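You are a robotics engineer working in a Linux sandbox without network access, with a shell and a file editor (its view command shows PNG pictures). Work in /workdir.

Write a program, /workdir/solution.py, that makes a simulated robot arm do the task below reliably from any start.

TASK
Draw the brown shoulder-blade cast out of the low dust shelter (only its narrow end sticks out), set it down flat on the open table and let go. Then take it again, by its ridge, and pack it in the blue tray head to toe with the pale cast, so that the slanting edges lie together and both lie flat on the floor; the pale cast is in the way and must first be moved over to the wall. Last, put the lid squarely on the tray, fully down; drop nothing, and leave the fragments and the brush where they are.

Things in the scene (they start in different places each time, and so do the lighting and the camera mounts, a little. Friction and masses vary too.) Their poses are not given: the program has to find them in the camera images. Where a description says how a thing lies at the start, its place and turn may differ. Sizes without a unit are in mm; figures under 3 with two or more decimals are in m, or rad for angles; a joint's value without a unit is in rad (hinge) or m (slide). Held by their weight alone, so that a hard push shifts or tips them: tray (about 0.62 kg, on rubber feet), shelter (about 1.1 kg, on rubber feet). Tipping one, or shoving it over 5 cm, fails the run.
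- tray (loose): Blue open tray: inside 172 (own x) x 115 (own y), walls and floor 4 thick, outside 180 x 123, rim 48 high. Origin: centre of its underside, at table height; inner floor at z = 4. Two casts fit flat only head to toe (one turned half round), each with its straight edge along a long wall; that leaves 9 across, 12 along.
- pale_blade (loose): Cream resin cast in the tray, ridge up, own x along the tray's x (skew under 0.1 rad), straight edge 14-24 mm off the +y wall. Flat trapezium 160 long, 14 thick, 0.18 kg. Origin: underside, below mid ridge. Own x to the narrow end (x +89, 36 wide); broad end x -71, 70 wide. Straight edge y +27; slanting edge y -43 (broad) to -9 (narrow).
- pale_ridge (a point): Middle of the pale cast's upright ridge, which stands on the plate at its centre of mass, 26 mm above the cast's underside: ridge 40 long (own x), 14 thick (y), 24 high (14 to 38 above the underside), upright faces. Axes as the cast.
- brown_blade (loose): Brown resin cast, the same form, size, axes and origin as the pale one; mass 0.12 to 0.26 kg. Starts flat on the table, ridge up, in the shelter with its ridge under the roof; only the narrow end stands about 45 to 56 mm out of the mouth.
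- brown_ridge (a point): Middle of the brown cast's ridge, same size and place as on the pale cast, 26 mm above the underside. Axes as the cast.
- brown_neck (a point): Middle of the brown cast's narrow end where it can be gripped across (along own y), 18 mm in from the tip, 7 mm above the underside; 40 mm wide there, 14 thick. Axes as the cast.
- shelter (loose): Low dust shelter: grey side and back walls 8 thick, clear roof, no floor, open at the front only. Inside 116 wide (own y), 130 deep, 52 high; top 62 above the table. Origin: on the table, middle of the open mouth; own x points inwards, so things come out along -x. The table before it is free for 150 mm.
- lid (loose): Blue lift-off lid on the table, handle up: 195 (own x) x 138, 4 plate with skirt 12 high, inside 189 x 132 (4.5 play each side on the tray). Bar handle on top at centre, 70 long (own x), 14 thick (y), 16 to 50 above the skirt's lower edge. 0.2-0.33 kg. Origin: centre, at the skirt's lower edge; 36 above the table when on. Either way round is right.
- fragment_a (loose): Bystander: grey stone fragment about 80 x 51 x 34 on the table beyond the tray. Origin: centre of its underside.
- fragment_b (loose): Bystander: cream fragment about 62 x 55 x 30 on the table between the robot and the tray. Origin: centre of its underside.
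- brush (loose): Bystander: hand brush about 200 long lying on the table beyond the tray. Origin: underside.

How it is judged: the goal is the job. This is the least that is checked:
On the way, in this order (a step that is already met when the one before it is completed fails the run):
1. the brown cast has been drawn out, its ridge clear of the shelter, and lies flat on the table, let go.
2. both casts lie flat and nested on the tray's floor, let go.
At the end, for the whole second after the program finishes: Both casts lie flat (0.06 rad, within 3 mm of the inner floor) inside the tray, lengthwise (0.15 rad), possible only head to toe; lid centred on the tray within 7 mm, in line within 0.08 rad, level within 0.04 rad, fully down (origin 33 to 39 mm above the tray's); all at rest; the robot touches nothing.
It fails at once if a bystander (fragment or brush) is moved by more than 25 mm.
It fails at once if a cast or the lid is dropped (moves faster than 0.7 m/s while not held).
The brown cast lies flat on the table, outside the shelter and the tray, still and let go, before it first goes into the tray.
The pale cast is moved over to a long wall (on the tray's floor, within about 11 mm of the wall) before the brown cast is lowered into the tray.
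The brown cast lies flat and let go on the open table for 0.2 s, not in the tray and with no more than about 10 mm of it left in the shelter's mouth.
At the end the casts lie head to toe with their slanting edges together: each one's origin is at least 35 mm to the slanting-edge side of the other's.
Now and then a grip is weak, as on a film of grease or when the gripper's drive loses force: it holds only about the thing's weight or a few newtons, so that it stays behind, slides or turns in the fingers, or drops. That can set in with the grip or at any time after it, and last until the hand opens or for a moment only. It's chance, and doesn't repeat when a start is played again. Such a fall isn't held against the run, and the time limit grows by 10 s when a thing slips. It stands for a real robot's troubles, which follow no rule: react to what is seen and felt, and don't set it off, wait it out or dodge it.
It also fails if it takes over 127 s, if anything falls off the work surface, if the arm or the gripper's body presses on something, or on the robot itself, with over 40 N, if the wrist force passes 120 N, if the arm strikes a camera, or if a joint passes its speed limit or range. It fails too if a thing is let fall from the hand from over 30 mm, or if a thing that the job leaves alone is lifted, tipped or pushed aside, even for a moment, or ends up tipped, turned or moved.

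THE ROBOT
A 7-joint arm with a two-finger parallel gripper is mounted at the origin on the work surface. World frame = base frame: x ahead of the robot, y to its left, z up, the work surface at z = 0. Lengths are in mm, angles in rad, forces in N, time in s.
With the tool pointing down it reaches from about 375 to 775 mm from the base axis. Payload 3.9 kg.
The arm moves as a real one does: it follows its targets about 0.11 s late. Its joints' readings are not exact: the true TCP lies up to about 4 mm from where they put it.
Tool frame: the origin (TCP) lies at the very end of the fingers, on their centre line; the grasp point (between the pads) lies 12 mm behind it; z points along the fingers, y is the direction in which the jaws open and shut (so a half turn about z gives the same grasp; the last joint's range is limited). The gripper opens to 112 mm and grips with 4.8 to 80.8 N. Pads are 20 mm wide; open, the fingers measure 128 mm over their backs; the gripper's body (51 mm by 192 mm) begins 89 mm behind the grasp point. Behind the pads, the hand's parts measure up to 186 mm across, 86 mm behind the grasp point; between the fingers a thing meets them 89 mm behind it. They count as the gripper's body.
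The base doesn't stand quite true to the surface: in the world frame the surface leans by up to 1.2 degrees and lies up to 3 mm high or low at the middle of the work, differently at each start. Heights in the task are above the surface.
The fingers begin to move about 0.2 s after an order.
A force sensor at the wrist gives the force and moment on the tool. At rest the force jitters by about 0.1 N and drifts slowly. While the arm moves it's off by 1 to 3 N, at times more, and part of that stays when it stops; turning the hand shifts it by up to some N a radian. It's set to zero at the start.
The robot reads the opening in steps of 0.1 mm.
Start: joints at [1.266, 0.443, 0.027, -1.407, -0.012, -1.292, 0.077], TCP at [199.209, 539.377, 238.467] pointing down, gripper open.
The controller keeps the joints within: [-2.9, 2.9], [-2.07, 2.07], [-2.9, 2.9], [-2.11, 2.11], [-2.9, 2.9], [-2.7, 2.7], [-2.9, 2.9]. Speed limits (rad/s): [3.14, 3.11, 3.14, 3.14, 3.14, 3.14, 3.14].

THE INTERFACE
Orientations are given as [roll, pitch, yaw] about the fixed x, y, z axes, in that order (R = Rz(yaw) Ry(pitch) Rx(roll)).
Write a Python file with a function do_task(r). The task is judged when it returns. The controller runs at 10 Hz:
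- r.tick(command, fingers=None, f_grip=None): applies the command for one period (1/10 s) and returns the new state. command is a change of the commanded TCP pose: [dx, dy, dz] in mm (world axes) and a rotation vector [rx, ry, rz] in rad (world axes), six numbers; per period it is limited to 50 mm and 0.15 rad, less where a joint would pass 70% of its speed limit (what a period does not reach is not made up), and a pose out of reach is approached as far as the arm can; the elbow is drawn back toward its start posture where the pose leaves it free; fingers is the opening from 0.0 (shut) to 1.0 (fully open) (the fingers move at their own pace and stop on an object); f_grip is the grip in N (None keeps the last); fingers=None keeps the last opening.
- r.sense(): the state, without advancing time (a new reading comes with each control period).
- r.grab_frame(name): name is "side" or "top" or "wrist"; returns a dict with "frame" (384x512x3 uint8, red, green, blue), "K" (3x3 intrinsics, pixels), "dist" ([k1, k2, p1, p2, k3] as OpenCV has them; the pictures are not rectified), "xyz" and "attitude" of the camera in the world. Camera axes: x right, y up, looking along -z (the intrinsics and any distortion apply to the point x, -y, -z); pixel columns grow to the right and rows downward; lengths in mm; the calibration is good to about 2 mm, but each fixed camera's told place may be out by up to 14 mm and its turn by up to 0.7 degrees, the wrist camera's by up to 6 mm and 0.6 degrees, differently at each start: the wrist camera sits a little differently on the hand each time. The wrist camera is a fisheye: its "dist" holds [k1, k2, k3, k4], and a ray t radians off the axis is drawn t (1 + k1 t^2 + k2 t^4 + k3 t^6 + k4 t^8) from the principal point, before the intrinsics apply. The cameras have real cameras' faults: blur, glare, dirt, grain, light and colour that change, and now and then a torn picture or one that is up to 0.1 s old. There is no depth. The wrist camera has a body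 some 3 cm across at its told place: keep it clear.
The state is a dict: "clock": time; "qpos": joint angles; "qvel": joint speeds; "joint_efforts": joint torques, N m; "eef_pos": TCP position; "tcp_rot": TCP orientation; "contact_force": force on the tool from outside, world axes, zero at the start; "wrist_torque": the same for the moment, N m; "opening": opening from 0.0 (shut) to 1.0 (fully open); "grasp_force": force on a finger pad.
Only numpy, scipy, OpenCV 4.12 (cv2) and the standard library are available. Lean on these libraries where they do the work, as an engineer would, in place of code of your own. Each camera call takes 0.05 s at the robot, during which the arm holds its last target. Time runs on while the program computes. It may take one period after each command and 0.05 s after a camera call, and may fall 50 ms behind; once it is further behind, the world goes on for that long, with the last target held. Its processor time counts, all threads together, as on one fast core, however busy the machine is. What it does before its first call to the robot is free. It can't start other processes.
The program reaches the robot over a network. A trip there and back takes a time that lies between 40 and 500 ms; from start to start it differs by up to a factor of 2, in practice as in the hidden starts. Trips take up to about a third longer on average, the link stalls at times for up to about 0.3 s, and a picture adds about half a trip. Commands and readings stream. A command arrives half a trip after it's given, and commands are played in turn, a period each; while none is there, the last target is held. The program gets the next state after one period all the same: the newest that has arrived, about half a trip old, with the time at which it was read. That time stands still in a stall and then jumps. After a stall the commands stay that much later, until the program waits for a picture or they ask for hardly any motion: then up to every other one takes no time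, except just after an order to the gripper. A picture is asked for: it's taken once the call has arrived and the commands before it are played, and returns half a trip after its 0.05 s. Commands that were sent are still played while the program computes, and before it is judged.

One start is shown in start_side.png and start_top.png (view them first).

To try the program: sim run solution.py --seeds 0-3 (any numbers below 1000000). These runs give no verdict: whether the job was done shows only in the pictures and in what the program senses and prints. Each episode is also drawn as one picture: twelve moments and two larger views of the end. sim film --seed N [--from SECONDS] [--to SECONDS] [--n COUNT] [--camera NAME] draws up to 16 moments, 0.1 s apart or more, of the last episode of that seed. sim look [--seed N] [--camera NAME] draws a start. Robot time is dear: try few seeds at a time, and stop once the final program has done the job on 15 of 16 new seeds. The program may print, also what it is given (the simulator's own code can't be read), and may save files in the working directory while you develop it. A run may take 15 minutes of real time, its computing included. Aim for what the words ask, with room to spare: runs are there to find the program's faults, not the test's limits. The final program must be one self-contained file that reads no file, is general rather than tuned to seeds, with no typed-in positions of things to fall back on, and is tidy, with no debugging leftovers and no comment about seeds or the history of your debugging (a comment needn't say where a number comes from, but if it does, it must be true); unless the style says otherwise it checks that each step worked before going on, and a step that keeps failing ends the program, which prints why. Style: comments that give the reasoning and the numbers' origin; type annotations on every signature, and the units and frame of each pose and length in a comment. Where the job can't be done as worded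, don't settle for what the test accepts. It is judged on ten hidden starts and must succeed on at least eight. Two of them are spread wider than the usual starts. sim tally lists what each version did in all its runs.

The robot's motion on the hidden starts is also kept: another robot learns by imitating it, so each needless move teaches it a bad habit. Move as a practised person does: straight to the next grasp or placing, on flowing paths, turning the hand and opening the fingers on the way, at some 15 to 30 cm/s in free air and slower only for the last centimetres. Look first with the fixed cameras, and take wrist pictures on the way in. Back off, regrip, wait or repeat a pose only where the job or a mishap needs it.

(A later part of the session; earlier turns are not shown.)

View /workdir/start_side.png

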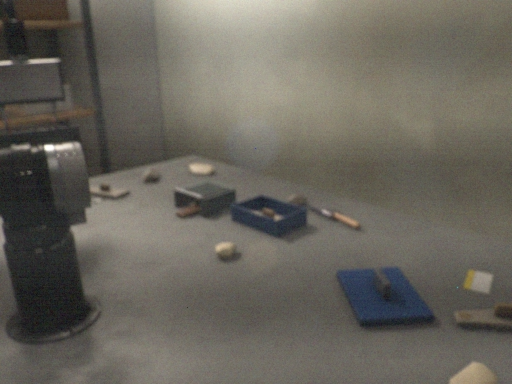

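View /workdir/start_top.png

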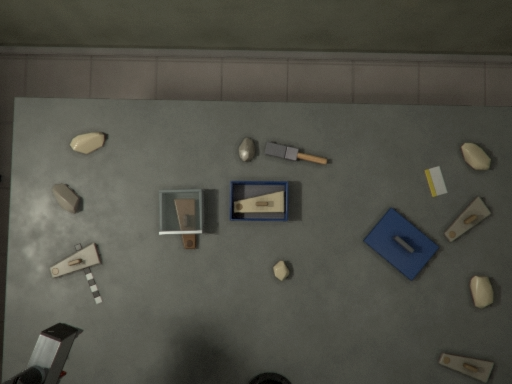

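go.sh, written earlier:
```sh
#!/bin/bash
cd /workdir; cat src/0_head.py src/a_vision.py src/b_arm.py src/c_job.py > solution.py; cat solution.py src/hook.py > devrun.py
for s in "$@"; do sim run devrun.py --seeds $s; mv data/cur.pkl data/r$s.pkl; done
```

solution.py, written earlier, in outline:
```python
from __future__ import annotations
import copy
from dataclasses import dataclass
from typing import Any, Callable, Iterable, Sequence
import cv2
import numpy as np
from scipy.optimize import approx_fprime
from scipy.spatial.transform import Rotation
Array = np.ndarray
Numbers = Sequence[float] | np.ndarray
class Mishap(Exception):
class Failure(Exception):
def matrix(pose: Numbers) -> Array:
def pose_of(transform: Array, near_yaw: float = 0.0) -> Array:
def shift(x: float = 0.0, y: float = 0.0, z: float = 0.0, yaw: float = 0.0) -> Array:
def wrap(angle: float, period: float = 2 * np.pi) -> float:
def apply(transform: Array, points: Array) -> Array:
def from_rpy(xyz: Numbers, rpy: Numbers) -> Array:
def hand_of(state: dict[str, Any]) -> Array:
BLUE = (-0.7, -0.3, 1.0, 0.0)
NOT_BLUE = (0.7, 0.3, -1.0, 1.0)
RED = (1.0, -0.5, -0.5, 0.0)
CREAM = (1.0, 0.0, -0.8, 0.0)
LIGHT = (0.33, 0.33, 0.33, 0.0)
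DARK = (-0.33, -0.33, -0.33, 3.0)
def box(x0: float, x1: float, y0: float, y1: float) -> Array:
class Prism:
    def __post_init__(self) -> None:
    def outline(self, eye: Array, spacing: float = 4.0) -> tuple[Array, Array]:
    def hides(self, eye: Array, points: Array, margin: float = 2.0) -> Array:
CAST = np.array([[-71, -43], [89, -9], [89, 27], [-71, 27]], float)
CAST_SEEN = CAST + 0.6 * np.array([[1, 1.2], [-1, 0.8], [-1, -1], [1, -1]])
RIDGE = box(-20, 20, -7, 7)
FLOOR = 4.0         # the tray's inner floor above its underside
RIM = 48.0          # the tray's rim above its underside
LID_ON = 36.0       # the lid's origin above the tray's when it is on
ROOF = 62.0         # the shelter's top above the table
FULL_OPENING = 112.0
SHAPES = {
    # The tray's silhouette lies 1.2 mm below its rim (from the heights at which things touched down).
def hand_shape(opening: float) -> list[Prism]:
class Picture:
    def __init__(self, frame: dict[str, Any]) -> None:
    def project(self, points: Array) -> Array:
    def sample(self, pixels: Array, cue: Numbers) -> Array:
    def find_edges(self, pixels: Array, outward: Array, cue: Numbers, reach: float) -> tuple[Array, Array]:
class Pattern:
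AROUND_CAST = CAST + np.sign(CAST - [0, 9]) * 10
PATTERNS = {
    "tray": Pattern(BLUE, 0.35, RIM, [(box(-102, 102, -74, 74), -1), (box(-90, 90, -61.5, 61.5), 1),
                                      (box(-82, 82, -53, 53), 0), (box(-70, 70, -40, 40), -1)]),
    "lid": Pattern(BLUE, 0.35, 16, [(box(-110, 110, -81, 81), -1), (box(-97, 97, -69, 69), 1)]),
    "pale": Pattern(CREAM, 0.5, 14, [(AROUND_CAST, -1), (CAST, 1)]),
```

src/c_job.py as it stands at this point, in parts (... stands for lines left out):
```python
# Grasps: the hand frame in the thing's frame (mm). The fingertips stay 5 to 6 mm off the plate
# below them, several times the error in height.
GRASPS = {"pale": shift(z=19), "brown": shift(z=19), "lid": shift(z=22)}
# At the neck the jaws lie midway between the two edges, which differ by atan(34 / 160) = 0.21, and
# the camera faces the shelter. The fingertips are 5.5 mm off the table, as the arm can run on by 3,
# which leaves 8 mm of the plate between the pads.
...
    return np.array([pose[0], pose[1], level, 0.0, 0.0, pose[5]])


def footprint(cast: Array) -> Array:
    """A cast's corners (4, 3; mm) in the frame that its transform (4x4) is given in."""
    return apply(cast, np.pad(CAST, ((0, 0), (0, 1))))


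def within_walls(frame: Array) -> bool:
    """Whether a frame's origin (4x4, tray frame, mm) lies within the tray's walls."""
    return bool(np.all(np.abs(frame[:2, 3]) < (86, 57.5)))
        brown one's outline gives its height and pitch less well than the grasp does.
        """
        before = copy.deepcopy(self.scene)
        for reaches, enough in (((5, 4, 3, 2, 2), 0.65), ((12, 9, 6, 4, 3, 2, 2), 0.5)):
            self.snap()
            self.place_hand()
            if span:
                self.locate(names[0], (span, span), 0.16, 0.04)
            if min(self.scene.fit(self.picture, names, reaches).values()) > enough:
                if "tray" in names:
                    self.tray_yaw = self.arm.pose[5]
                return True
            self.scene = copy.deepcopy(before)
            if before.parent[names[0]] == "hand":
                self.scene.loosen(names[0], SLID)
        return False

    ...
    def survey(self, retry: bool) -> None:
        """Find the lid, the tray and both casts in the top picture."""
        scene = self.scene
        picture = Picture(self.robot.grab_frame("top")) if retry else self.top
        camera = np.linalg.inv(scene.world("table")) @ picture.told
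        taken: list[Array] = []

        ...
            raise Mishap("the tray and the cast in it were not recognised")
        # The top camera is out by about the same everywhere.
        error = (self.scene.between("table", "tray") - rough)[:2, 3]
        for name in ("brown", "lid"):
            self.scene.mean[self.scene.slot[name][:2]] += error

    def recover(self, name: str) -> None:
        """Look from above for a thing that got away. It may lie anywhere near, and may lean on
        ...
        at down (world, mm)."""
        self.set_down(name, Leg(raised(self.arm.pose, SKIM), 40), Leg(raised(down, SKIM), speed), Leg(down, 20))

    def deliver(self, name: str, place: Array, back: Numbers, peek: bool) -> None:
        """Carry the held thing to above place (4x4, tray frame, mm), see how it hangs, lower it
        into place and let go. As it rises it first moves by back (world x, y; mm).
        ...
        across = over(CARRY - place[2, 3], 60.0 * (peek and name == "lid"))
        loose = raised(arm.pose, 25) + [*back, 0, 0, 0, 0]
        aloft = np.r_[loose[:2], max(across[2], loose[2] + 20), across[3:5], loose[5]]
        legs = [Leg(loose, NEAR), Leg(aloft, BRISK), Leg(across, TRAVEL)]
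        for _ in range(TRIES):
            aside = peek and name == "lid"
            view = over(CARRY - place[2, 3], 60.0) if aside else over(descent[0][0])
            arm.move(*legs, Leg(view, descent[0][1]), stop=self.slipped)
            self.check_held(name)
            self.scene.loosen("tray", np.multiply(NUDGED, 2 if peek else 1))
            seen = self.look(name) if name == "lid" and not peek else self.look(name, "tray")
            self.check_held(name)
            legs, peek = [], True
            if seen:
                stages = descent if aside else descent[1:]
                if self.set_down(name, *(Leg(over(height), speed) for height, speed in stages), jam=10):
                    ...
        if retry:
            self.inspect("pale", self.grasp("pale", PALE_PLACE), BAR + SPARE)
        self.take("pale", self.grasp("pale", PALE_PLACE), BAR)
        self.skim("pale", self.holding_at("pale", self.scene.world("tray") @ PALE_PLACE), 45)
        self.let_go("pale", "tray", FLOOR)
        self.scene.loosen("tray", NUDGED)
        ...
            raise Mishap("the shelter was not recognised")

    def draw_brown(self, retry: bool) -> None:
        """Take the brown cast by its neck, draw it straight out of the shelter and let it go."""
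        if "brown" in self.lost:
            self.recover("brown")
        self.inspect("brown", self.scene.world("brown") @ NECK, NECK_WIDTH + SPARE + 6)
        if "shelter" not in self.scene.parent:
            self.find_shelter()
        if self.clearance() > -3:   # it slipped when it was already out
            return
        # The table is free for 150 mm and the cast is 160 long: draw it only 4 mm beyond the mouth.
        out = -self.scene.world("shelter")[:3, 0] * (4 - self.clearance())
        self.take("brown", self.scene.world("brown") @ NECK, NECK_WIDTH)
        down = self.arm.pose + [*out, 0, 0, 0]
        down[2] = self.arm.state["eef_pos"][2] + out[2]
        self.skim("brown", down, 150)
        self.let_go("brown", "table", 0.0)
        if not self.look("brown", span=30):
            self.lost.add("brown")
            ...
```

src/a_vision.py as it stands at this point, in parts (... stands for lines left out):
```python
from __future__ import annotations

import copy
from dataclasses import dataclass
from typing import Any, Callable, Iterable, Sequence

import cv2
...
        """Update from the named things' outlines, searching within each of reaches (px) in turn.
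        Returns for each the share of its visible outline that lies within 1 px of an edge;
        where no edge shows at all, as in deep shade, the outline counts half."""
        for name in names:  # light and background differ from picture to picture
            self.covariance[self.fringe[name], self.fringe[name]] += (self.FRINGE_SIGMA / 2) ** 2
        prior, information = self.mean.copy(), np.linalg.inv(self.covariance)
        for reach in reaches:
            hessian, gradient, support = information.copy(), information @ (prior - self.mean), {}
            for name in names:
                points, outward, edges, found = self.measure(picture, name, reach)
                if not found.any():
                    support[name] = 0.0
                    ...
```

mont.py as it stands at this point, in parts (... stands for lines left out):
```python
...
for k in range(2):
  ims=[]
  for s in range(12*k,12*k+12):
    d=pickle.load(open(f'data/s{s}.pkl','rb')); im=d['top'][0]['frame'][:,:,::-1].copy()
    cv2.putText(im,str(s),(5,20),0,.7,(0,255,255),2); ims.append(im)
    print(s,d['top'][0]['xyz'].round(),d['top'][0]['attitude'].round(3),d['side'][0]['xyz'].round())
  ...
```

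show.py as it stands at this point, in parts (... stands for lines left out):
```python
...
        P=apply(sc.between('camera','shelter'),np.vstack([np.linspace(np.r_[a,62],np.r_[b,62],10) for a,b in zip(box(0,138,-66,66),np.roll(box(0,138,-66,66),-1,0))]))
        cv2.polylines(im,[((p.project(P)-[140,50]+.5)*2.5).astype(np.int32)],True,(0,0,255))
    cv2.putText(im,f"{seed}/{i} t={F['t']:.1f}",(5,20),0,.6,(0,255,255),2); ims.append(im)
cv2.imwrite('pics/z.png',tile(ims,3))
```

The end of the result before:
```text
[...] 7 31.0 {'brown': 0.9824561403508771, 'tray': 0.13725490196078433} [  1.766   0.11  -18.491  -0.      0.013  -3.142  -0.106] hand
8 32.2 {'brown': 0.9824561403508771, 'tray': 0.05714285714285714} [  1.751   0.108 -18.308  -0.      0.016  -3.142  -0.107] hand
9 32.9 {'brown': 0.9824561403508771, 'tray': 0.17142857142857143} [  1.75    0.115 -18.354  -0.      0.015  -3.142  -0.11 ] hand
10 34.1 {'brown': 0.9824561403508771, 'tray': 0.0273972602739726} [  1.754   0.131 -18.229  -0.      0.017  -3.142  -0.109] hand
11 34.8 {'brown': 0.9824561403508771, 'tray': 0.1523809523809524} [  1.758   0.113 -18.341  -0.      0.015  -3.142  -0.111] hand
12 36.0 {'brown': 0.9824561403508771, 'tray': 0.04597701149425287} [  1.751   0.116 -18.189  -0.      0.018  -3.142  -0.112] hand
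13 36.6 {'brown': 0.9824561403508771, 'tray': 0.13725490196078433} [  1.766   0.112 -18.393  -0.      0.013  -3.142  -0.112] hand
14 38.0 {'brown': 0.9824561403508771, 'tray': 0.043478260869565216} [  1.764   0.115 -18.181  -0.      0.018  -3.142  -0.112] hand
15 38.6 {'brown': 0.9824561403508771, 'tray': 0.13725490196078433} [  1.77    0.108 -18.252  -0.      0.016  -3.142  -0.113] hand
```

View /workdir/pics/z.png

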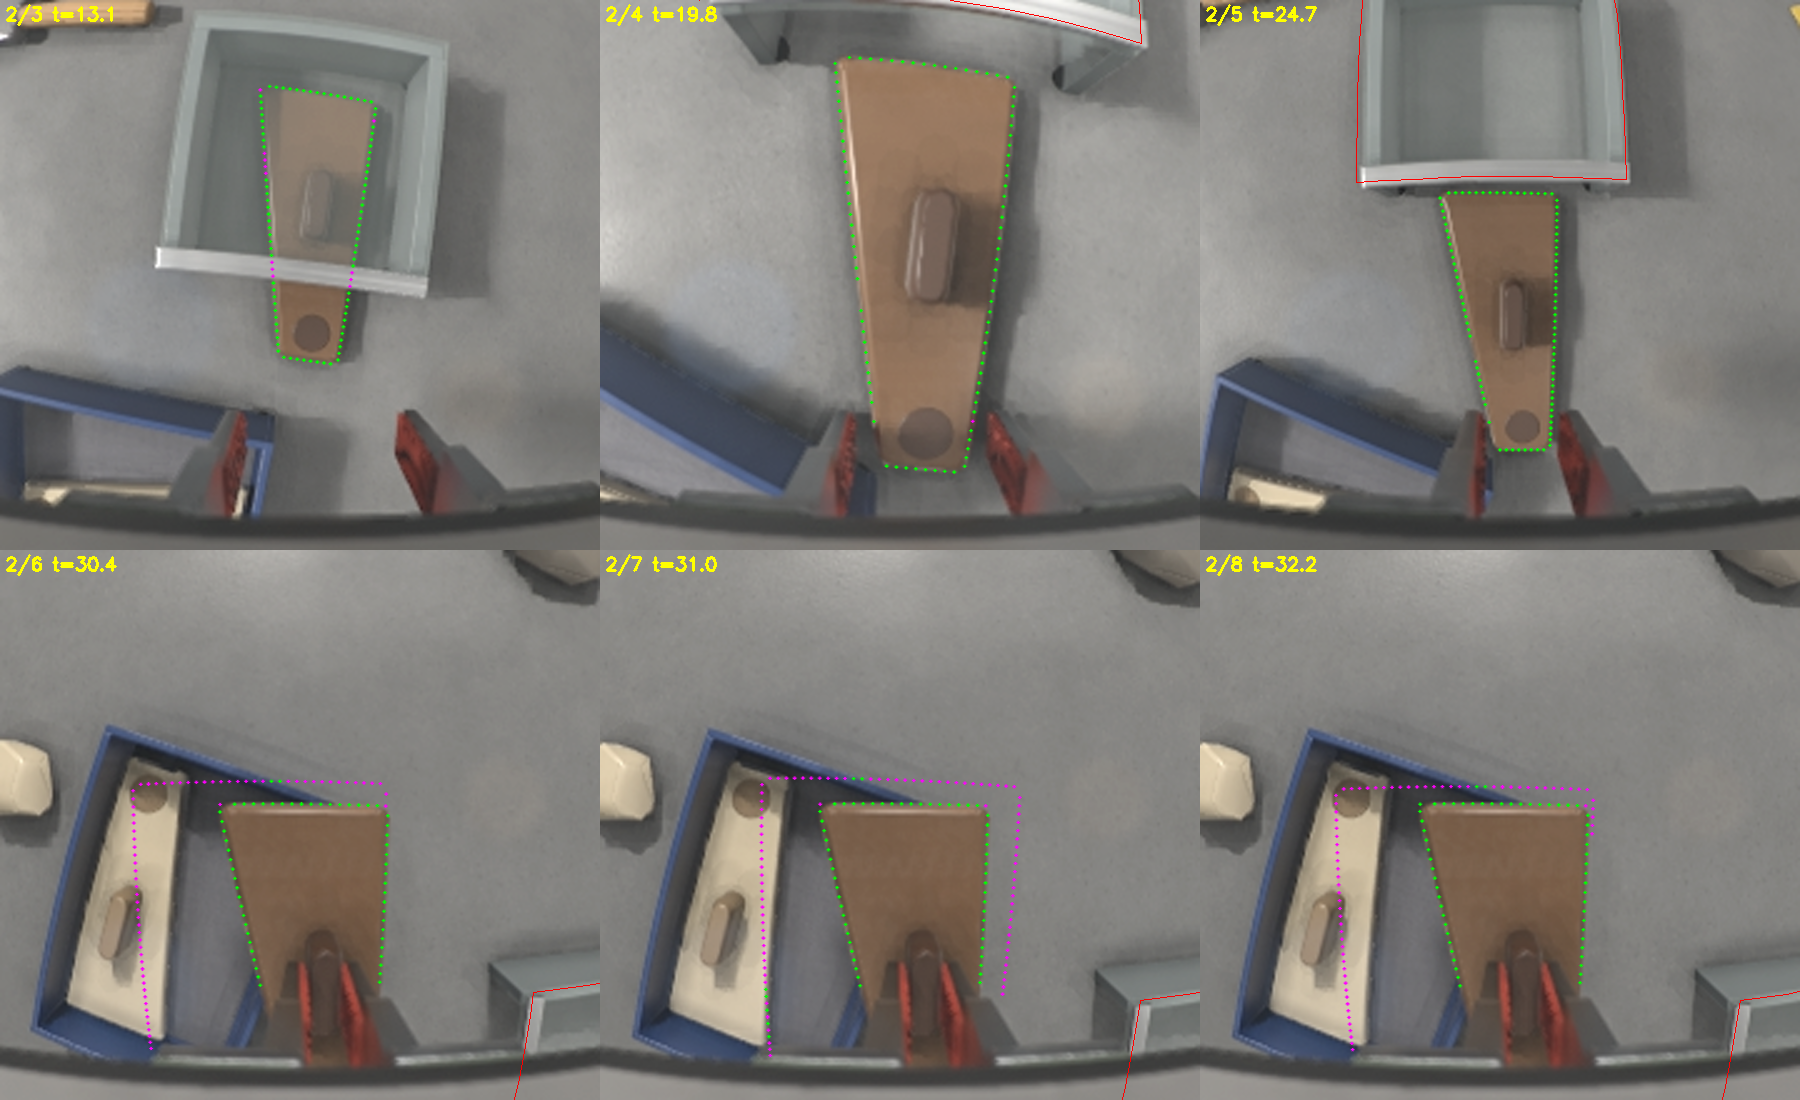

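```bash
cd /workdir; cat > src/b_plan.py <<'E'


# ---------------------------------------------------------------------------------------------
# The way out of the shelter
# ---------------------------------------------------------------------------------------------

# The neck grasp: the hand frame in the cast's frame (mm). The jaws lie midway between the two
# edges, which differ by atan(34 / 160) = 0.21, and the camera faces the shelter. The fingertips
# are 6 mm off the table, as the arm was seen to run on by 3; that leaves 8 mm between the pads.
NECK = shift(71, 7, 6, np.pi + 0.105)
NECK_WIDTH = 40.0   # mm between the pads there
SPARE = 17.0        # mm that the fingers open beyond what they grip
MAP_CELL, MAP_HALF = 2.0, 260.0     # mm: grain and half width of the map round the shelter's mouth


def footprint(cast: Array) -> Array:
    """A cast's corners (4, 3; mm) in the frame that its transform (4x4) is given in."""
    return apply(cast, np.pad(CAST, ((0, 0), (0, 1))))


def room_map(top: Picture, camera: Array, boxes: Sequence[tuple[Array, Array]]) -> Array:
    """Distance (mm, negative inside) to the nearest obstacle, on a grid [y, x] in the shelter's frame.

    Obstacles are the shelter's walls, the boxes (frame 4x4 in the shelter's, corners in that; mm)
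    and whatever else the top picture shows from camera (4x4, shelter frame, mm).
    """
    axis = np.arange(-MAP_HALF, MAP_HALF, MAP_CELL)
    x, y = np.meshgrid(axis, axis)
    coarse = np.stack([x, y, np.full_like(x, 15.0)], axis=-1)[::2, ::2]     # half a fragment's height
    pixels = top.project(apply(np.linalg.inv(camera), coarse.reshape(-1, 3))).reshape(*coarse.shape[:2], 2)
    light = cv2.blur(top.sample(pixels, LIGHT), (3, 3))
    hue = cv2.blur(top.sample(pixels, RED), (3, 3)) / (light + 0.15)
    # Fragments and the brush are warmer in colour, or clearly lighter, than the table round them.
    around = cv2.medianBlur(np.clip(light * 100, 0, 255).astype(np.uint8), 41) / 100
    clutter = (hue - np.median(hue) > 0.045) | (light > 1.35 * around)
    clutter = cv2.morphologyEx(clutter.astype(np.uint8), cv2.MORPH_OPEN, np.ones((5, 5)))
    blocked = cv2.resize(clutter, x.shape, interpolation=cv2.INTER_NEAREST)
    blocked[(x > -76) & (np.abs(y) < 84)] = 0   # the shelter and the cast themselves

    def paint(corners: Array) -> None:
        """Mark a convex area (shelter frame, mm)."""
        cv2.fillConvexPoly(blocked, np.round((corners + MAP_HALF) / MAP_CELL).astype(np.int32), 1)

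    for frame, corners in boxes:
        paint(corners @ frame[:2, :2].T + frame[:2, 3])
    # All these were seen from further off than the walls, so they get 8 mm more room.
    blocked = cv2.dilate(blocked, cv2.getStructuringElement(cv2.MORPH_ELLIPSE, (9, 9)))
    for wall in SHAPES["shelter"][1:]:
        paint(wall.corners)
    outside, inside = (cv2.distanceTransform(mask, cv2.DIST_L2, 5) for mask in (1 - blocked, blocked))
    return MAP_CELL * (outside - inside)


def plan_draw(cast: Array, room: Array) -> list[Array]:
    """Two poses of the cast (shelter frame, mm), on the way out and wholly out, from cast (4x4).

    Straight out is best, but the tray or a fragment can stand at the edge of that lane. So ways
    that swing the cast about its broad end, or shift it sideways, are tried too; the one that is
    kept bends least while leaving 6 mm of room (from room_map) round the cast and the fingers.
    """
    start = pose_of(cast)
    rim = np.linspace(CAST, np.roll(CAST, -1, axis=0), 12, endpoint=False).reshape(-1, 2)
    backs = NECK_WIDTH / 2 + SPARE / 2 + 8      # of the fingers, 8 mm thick, as they let go
    outline = np.vstack([rim, apply(NECK, np.pad(box(-11, 11, -backs, backs), ((0, 0), (0, 1))))[:, :2]])
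    outline = outline @ [1, 1j]                 # complex numbers: a turn is then a product
    ways, costs = [], []
    for swing, aside in itertools.product(np.linspace(-0.6, 0.6, 25), np.linspace(-20, 20, 9)):
        end = shift(y=aside) @ cast @ shift(-71) @ shift(yaw=swing) @ shift(71)
        # The table is free for 150 mm and the cast is 160 long: it goes only 4 mm beyond the mouth.
        draw = np.array([footprint(end)[:, 0].max() + 4, 0, 0, 0, 0, 0])
        end = pose_of(end, start[5]) - draw
        for share in (1.0, 0.7, 0.4):           # of the draw by which the sideways part is over
            via = end + (1 - share) * draw
            path = np.vstack([np.linspace(start, via, 8)[1:], np.linspace(via, end, 6)[1:]])
            spots = (path[:, :1] + 1j * path[:, 1:2] + np.exp(1j * path[:, 5:]) * outline) / MAP_CELL
            rows, columns = (np.round(part + MAP_HALF / MAP_CELL).astype(int) for part in (spots.imag, spots.real))
            squeeze = np.maximum(6 - room[rows, columns].min(axis=1), 0)
            ways.append([via, end] if share < 1 else [end])
            costs.append(np.sum(squeeze ** 2) + ((swing / 0.08) ** 2 + (aside / 8) ** 2) * (2 - share))
    return ways[int(np.argmin(costs))]
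E
python3 - <<'E'
s=open('src/a_vision.py').read()
s=s.replace("import copy\n","import copy\nimport itertools\n"); open('src/a_vision.py','w').write(s)
s=open('src/b_plan.py').read()
s=s.replace('"""Two poses of the cast (shelter frame, mm), on the way out and wholly out, from cast (4x4).','"""Poses (shelter frame, mm) that lead the cast from where it lies (4x4) to wholly outside.')
open('src/b_plan.py','w').write(s)
s=open('src/c_job.py').read()
a=s.index("# At the neck the jaws"); b=s.index("GRIP = ")
s=s[:a]+"BAR = 14.0          # mm across a ridge or the handle; with SPARE the fingers' backs clear a wall 27 off its middle\n"+s[b:]
a=s.index("def footprint("); b=s.index("def within_walls(")
s=s[:a]+s[b:]
s=s.replace('''        picture = Picture(self.robot.grab_frame("top")) if retry else self.top
''','''        if retry:
            self.top = Picture(self.robot.grab_frame("top"))
        picture = self.top
''')
s=s.replace('''        for name in ("brown", "lid"):
            self.scene.mean[self.scene.slot[name][:2]] += error
''','''        self.top.told[:2, 3] += error
        for name in ("brown", "lid"):
            self.scene.mean[self.scene.slot[name][:2]] += error
''')
a=s.index("    def skim("); b=s.index("    def deliver(")
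s=s[:a]+'''    def skim(self, name: str, frames: Sequence[Array], speed: float) -> None:
        """Lift the held thing just clear, lead it through frames (4x4, world, mm) at speed (mm/s)
        and set it down at the last."""
        poses = [self.holding_at(name, frame) for frame in frames]
        self.set_down(name, Leg(raised(self.arm.pose, SKIM), 40),
                      *(Leg(raised(pose, SKIM), speed) for pose in poses), Leg(poses[-1], 20))

'''+s[b:]
s=s.replace('''self.skim("pale", self.holding_at("pale", self.scene.world("tray") @ PALE_PLACE), 45)''','''self.skim("pale", [self.scene.world("tray") @ PALE_PLACE], 45)''')
a=s.index("        # The table is free for 150"); b=s.index('        self.let_go("brown", "table"')
s=s[:a]+'''        scene, shelter = self.scene, self.scene.world("shelter")
        boxes = [(scene.between("shelter", name), SHAPES[name][0].corners) for name in ("tray", "lid")]
        room = room_map(self.top, np.linalg.inv(shelter) @ self.top.told, boxes)
        way = [shelter @ matrix(pose) for pose in plan_draw(scene.between("shelter", "brown"), room)]
        self.take("brown", scene.world("brown") @ NECK, NECK_WIDTH)
        self.skim("brown", way, 150)
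'''+s[b:]
s=s.replace("NECK_WIDTH + SPARE + 6","NECK_WIDTH + SPARE + 3").replace("draw it straight out of","draw it out of")
s=s.replace('''for reaches, enough in (((5, 4, 3, 2, 2), 0.65), ((12, 9, 6, 4, 3, 2, 2), 0.5)):''','''for reaches, turn, enough in (((5, 4, 3, 2, 2), 0.16, 0.65), ((12, 9, 6, 4, 3, 2, 2), 0.5, 0.5)):''').replace("(span, span), 0.16, 0.04","(span, span), turn, 0.04")
s=s.replace('''            if before.parent[names[0]] == "hand":
                self.scene.loosen(names[0], SLID)''','''            for name in names:
                if before.parent[name] == "hand":
                    self.scene.loosen(name, SLID)''')
s=s.replace('''            seen = self.look(name) if name == "lid" and not peek else self.look(name, "tray")
''','''            seen = self.look(name) if name == "lid" and not peek else self.look("tray", name, span=span)
''').replace("            legs, peek = [], True\n","            legs, peek, span = [], True, 0.0 if seen else 50.0    # not seen: the tray may have been shoved\n").replace("        legs = [Leg(loose, NEAR), Leg(aloft, BRISK), Leg(across, TRAVEL)]\n","        legs, span = [Leg(loose, NEAR), Leg(aloft, BRISK), Leg(across, TRAVEL)], 0.0\n")
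open('src/c_job.py','w').write(s)
E
sed -i 's#src/b_arm.py src/c_job.py#src/b_arm.py src/b_plan.py src/c_job.py#' go.sh; ./go.sh
for s in $(seq 100 159); do p=$(sim look --seed $s --camera top | awk '{print $2}'); mv $p data/lt$s.png; done
cat > t2.py <<'E'
import pickle,time,sys,cv2,numpy as np, solution as S
from solution import *
np.set_printoptions(precision=2,suppress=True,linewidth=200)
f0=pickle.load(open('data/s2.pkl','rb'))['top'][0]
ims=[];big=[]
_search=S.search; con=[]
def sp(*a,**k): r=_search(*a,**k); con.append(r[1]); return r
S.search=sp
for s in list(range(24))+list(range(100,160)):
    if s<100: f=pickle.load(open(f'data/s{s}.pkl','rb'))['top'][0]
    else: f=dict(f0); f['frame']=cv2.imread(f'data/lt{s}.png')[:,:,::-1]
    j=Job.__new__(Job); j.scene=sc=Scene(); j.top=Picture(f); sc.put("table", None, [MIDDLE, 0, 0, 0, 0, 0], np.zeros(6)); con.clear()
    t=time.time(); j.survey(False); t1=time.time()-t
    m=sc.world('brown')@shift(39,-8,0,np.pi); p,c=S.search(j.top,np.linalg.inv(m)@j.top.told,PATTERNS['shelter'],(14,36),np.arange(-.3,.31,.02),2.0)
    sh=m@matrix(p); I=np.linalg.inv(sh); t=time.time()
    room=room_map(j.top,I@j.top.told,[(I@sc.world(n),SHAPES[n][0].corners) for n in('tray','lid')]); cast=I@sc.world('brown'); way=plan_draw(cast,room); t2=time.time()-t
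    st=pose_of(cast,np.pi); e=pose_of(matrix(way[-1]),np.pi)
    axis=np.arange(-MAP_HALF,MAP_HALF,MAP_CELL); x,y=np.meshgrid(axis,axis); px=j.top.project(apply(np.linalg.inv(j.top.told)@sh,np.stack([x,y,x*0+15],-1).reshape(-1,3))).reshape(260,260,2).astype(np.float32)
    im=np.clip(cv2.remap(j.top.image,px,None,1)[:,:,::-1]*110,0,255).astype(np.uint8).copy(); im[abs(room)<2.5]=(0,0,255)
    for P,col in [(cast,(255,255,0))]+[(matrix(w),(0,255,0)) for w in way]:
        cv2.polylines(im,[((footprint(P)[:,:2]+260)/2).round().astype(np.int32)],True,col)
    cv2.polylines(im,[((apply(matrix(way[-1])@NECK,np.pad(box(-11,11,-36,36),((0,0),(0,1))))[:,:2]+260)/2).round().astype(np.int32)],True,(0,255,255))
    im=im[40:220,10:210].copy(); cv2.putText(im,f"{s} {e[5]-st[5]:.2f}",(3,12),0,.45,(255,255,255)); ims.append(im)
    print(s,np.array(con),st[[0,1,5]],(e-st)[[0,1,5]],len(way),round(t1,2),round(t2,2),'r',round(np.hypot(*(sh@matrix(way[-1])@NECK)[:2,3])))
while len(ims)%9: ims.append(ims[0]*0)
cv2.imwrite('pics/z.png',np.vstack([np.hstack(ims[i:i+9]) for i in range(0,len(ims),9)]))
E
python3 t2.py
```

View /workdir/pics/z.png

```text
0 [0.27 0.27 0.16 0.38 0.25] [ 36.02 -11.65   3.04] [-114.95    0.      0.  ] 1 0.24 0.06 r 517
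1 [0.28 0.28 0.12 0.38 0.18] [33.85 -9.32  3.22] [-110.78    0.      0.  ] 1 0.2 0.06 r 568
2 [0.28 0.27 0.16 0.36 0.21] [ 37.23 -11.26   3.16] [-117.07  -32.53    0.4 ] 2 0.27 0.07 r 548
3 [0.28 0.28 0.16 0.35 0.16] [38.24 -8.64  3.02] [-117.88    0.      0.  ] 1 0.22 0.07 r 474
4 [0.28 0.26 0.17 0.36 0.31] [ 43.   -12.     3.14] [-118.    0.    0.] 1 0.2 0.06 r 479
5 [0.29 0.26 0.12 0.37 0.27] [37.   -6.    3.14] [-112.    0.    0.] 1 0.2 0.06 r 509
6 [0.29 0.21 0.12 0.36 0.16] [31.22 -4.76  3.18] [-107.24    0.      0.  ] 1 0.21 0.06 r 520
7 [0.29 0.27 0.15 0.36 0.16] [38.56 -7.1   3.06] [-116.76    0.      0.  ] 1 0.19 0.06 r 566
8 [0.29 0.27 0.17 0.37 0.18] [35.71 -3.75  3.26] [-113.43    0.      0.  ] 1 0.2 0.07 r 549
9 [0.28 0.25 0.11 0.27 0.18] [ 37.   -14.     3.14] [-112.    0.    0.] 1 0.2 0.06 r 571
10 [0.28 0.26 0.15 0.38 0.21] [ 36.02 -11.65   3.04] [-114.95    0.      0.  ] 1 0.2 0.06 r 540
11 [0.28 0.18 0.11 0.25 0.13] [37.   -4.    3.14] [-112.    0.    0.] 1 0.19 0.06 r 405
12 [0.29 0.25 0.14 0.33 0.29] [ 41.   -12.     3.14] [-116.    0.    0.] 1 0.2 0.07 r 449
13 [0.26 0.24 0.16 0.37 0.2 ] [30.58 -7.85  3.08] [-108.04    0.      0.  ] 1 0.2 0.06 r 560
14 [0.29 0.27 0.13 0.35 0.19] [39.   -2.    3.14] [-114.    0.    0.] 1 0.2 0.06 r 451
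15 [0.3  0.27 0.14 0.34 0.28] [32.73 -7.31  3.1 ] [-109.4    0.     0. ] 1 0.19 0.06 r 529
16 [0.27 0.27 0.14 0.36 0.3 ] [31.86 -9.48  3.22] [-108.79    0.      0.  ] 1 0.2 0.06 r 442
17 [0.28 0.24 0.14 0.36 0.27] [ 38.09 -16.31   3.08] [-115.54    0.      0.  ] 1 0.2 0.07 r 477
18 [0.29 0.22 0.11 0.32 0.17] [38.81 -5.56  3.1 ] [-115.47    0.      0.  ] 1 0.2 0.07 r 550
19 [0.2  0.26 0.16 0.35 0.21] [35.   -4.    3.14] [-112.06    3.55   -0.05] 1 0.21 0.06 r 510
20 [0.27 0.27 0.15 0.38 0.27] [ 33.   -10.     3.14] [-108.    0.    0.] 1 0.2 0.06 r 457
21 [0.27 0.3  0.15 0.34 0.17] [30.98 -1.24  3.1 ] [-107.64    0.      0.  ] 1 0.2 0.06 r 629
22 [0.28 0.24 0.16 0.35 0.35] [31.   -8.    3.14] [-106.    0.    0.] 1 0.2 0.07 r 530
23 [0.28 0.22 0.14 0.3  0.28] [36.81 -4.22  3.08] [-114.26    0.      0.  ] 1 0.22 0.07 r 528
100 [0.28 0.27 0.13 0.37 0.3 ] [39.6  -4.07  3.24] [-116.94    0.      0.  ] 1 0.2 0.06 r 505
101 [0.27 0.28 0.14 0.38 0.33] [39.   -8.    3.14] [-114.    0.    0.] 1 0.2 0.06 r 619
102 [0.27 0.27 0.07 0.36 0.37] [33.69 -7.33  3.22] [-110.62    0.      0.  ] 1 0.21 0.06 r 596
103 [0.24 0.28 0.12 0.35 0.28] [35.   -4.    3.14] [-110.    0.    0.] 1 0.2 0.06 r 461
104 [0.28 0.25 0.16 0.35 0.26] [35.   -2.    3.14] [-110.    0.    0.] 1 0.21 0.06 r 433
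105 [0.27 0.22 0.16 0.34 0.19] [35.37 -8.59  3.18] [-111.39    0.      0.  ] 1 0.19 0.06 r 588
106 [0.28 0.23 0.1  0.35 0.32] [37.   -8.    3.14] [-112.    0.    0.] 1 0.21 0.06 r 546
107 [0.28 0.24 0.15 0.36 0.19] [ 37.   -14.     3.14] [-112.    0.    0.] 1 0.2 0.06 r 589
108 [0.26 0.24 0.15 0.36 0.26] [32.73 -4.63  3.06] [-110.94    0.      0.  ] 1 0.19 0.06 r 543
109 [0.29 0.25 0.14 0.38 0.22] [31.   -8.    3.14] [-106.    0.    0.] 1 0.2 0.06 r 475
110 [0.26 0.23 0.14 0.34 0.18] [37.07 -3.26  3.16] [-112.6    0.     0. ] 1 0.19 0.06 r 519
111 [0.3  0.25 0.18 0.35 0.15] [41.19 -0.71  3.22] [-118.12    0.      0.  ] 1 0.2 0.06 r 511
112 [0.25 0.29 0.15 0.35 0.18] [37.03 -1.26  3.16] [-112.56    0.      0.  ] 1 0.2 0.07 r 556
113 [0.29 0.25 0.13 0.38 0.29] [ 43.   -14.     3.14] [-118.    0.    0.] 1 0.2 0.06 r 587
114 [0.24 0.3  0.14 0.35 0.27] [29.19 -2.25  3.2 ] [-105.68    0.      0.  ] 1 0.21 0.06 r 420
115 [0.21 0.14 0.14 0.32 0.16] [39.   -4.    3.14] [-114.    0.    0.] 1 0.21 0.06 r 547
116 [0.24 0.21 0.09 0.31 0.16] [43.   -8.    3.14] [-118.    0.    0.] 1 0.19 0.06 r 597
117 [0.26 0.29 0.16 0.38 0.22] [31.86 -9.48  3.22] [-108.79    0.      0.  ] 1 0.2 0.06 r 491
118 [0.28 0.2  0.13 0.32 0.21] [37.68 -7.01  3.22] [-114.61    0.      0.  ] 1 0.2 0.06 r 489
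119 [0.26 0.25 0.16 0.37 0.27] [ 35.   -12.     3.14] [-110.    0.    0.] 1 0.2 0.06 r 537
120 [0.29 0.23 0.14 0.35 0.19] [ 34.09 -12.77   3.06] [-112.3    0.     0. ] 1 0.2 0.06 r 453
121 [0.28 0.29 0.17 0.39 0.2 ] [31.54 -5.5   3.22] [-108.47    0.      0.  ] 1 0.19 0.06 r 527
122 [0.28 0.26 0.15 0.36 0.33] [ 35.23 -11.3    3.16] [-110.76    0.      0.  ] 1 0.19 0.06 r 503
123 [0.29 0.17 0.11 0.28 0.14] [34.95 -2.7   3.12] [-110.8    0.     0. ] 1 0.19 0.06 r 489
124 [0.24 0.28 0.16 0.36 0.21] [ 40.15 -12.83   3.22] [-117.08    0.      0.  ] 1 0.2 0.07 r 545
125 [0.26 0.22 0.14 0.34 0.16] [34.7  -6.09  3.08] [-112.15    0.      0.  ] 1 0.21 0.07 r 533
126 [0.29 0.24 0.13 0.34 0.22] [39.   -6.    3.14] [-114.    0.    0.] 1 0.23 0.07 r 498
127 [0.28 0.22 0.16 0.34 0.15] [34.41 -8.78  3.06] [-112.62    0.      0.  ] 1 0.21 0.07 r 523
128 [0.29 0.28 0.16 0.37 0.21] [35.66 -9.88  3.2 ] [-112.15    0.      0.  ] 1 0.2 0.06 r 483
129 [0.28 0.25 0.13 0.33 0.26] [ 39.   -14.     3.14] [-114.    0.    0.] 1 0.2 0.06 r 517
130 [0.28 0.2  0.12 0.33 0.28] [32.89 -3.32  3.1 ] [-109.56    0.      0.  ] 1 0.19 0.07 r 562
131 [0.26 0.28 0.16 0.36 0.14] [34.58 -8.09  3.08] [-112.03    0.      0.  ] 1 0.2 0.06 r 542
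132 [0.26 0.28 0.11 0.32 0.34] [33.05  0.64  3.22] [-109.98    0.      0.  ] 1 0.2 0.06 r 514
133 [0.29 0.29 0.15 0.35 0.17] [ 31.77 -18.74   3.18] [-107.8    0.     0. ] 1 0.2 0.06 r 605
134 [0.28 0.24 0.12 0.34 0.21] [ 37.   -10.     3.14] [-112.    0.    0.] 1 0.2 0.06 r 497
135 [0.25 0.26 0.14 0.34 0.3 ] [37.19 -9.26  3.16] [-112.72    0.      0.  ] 1 0.2 0.06 r 454
136 [0.27 0.28 0.14 0.38 0.23] [37.68 -7.01  3.22] [-114.61    0.      0.  ] 1 0.2 0.06 r 549
137 [0.28 0.27 0.15 0.36 0.22] [31.44 -2.88  3.24] [-108.78    0.      0.  ] 1 0.2 0.06 r 480
138 [0.29 0.27 0.13 0.36 0.19] [40.87 -6.82  3.12] [-116.72    0.      0.  ] 1 0.19 0.06 r 552
139 [0.29 0.23 0.13 0.35 0.13] [ 34.22 -14.08   3.08] [-111.67    0.      0.  ] 1 0.2 0.06 r 502
140 [0.26 0.29 0.12 0.34 0.37] [ 33.   -14.     3.14] [-108.    0.    0.] 1 0.19 0.06 r 574
141 [0.27 0.28 0.13 0.36 0.26] [30.82 -5.24  3.1 ] [-107.48    0.      0.  ] 1 0.19 0.06 r 480
142 [0.24 0.28 0.15 0.35 0.31] [ 31.9  -14.11   3.2 ] [-108.39    0.      0.  ] 1 0.2 0.06 r 563
143 [0.25 0.29 0.12 0.37 0.4 ] [39.   -6.    3.14] [-114.    0.    0.] 1 0.2 0.06 r 532
144 [0.24 0.24 0.17 0.36 0.19] [35.   -2.    3.14] [-110.    0.    0.] 1 0.19 0.06 r 590
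145 [0.25 0.27 0.14 0.36 0.33] [33.   -8.    3.14] [-108.    0.    0.] 1 0.22 0.06 r 502
146 [0.27 0.27 0.16 0.36 0.19] [35.19 -9.3   3.16] [-110.72    0.      0.  ] 1 0.19 0.07 r 483
147 [0.26 0.26 0.14 0.34 0.33] [ 39.27 -13.22   3.16] [-114.8    0.     0. ] 1 0.2 0.06 r 422
148 [0.28 0.27 0.15 0.33 0.24] [33.   -2.    3.14] [-108.    0.    0.] 1 0.2 0.06 r 511
149 [0.28 0.27 0.09 0.35 0.43] [39.   -8.    3.14] [-114.    0.    0.] 1 0.2 0.06 r 604
150 [0.25 0.21 0.06 0.36 0.03] [32.88 20.78  2.9 ] [-116.07    0.      0.  ] 1 0.2 0.06 r 808
151 [0.29 0.19 0.08 0.32 0.02] [ 29.32 -18.15   2.88] [-112.99   20.      0.  ] 1 0.2 0.06 r 913
152 [0.28 0.17 0.16 0.21 0.22] [39.65 -9.64  3.2 ] [-116.14    0.      0.  ] 1 0.2 0.06 r 517
153 [0.25 0.25 0.17 0.38 0.26] [35.   -2.    3.14] [-110.    0.    0.] 1 0.2 0.06 r 521
154 [0.26 0.28 0.15 0.34 0.39] [33.   -2.    3.14] [-108.    0.    0.] 1 0.2 0.06 r 497
155 [0.25 0.29 0.14 0.38 0.3 ] [ 40.   -12.05   3.04] [-118.93    0.      0.  ] 1 0.2 0.06 r 545
156 [0.27 0.23 0.09 0.35 0.03] [ 53.87 -42.93   3.16] [-129.4   20.     0. ] 2 0.19 0.06 r 852
157 [0.28 0.29 0.14 0.37 0.16] [ 38.57 -11.55   3.1 ] [-115.23    0.      0.  ] 1 0.2 0.06 r 570
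158 [0.18 0.21 0.11 0.36 0.16] [38.72 -5.11  3.06] [-116.92   -0.      0.  ] 1 0.2 0.06 r 530
159 [0.29 0.26 0.15 0.36 0.26] [37.   -4.    3.14] [-112.    0.    0.] 1 0.2 0.06 r 562
```

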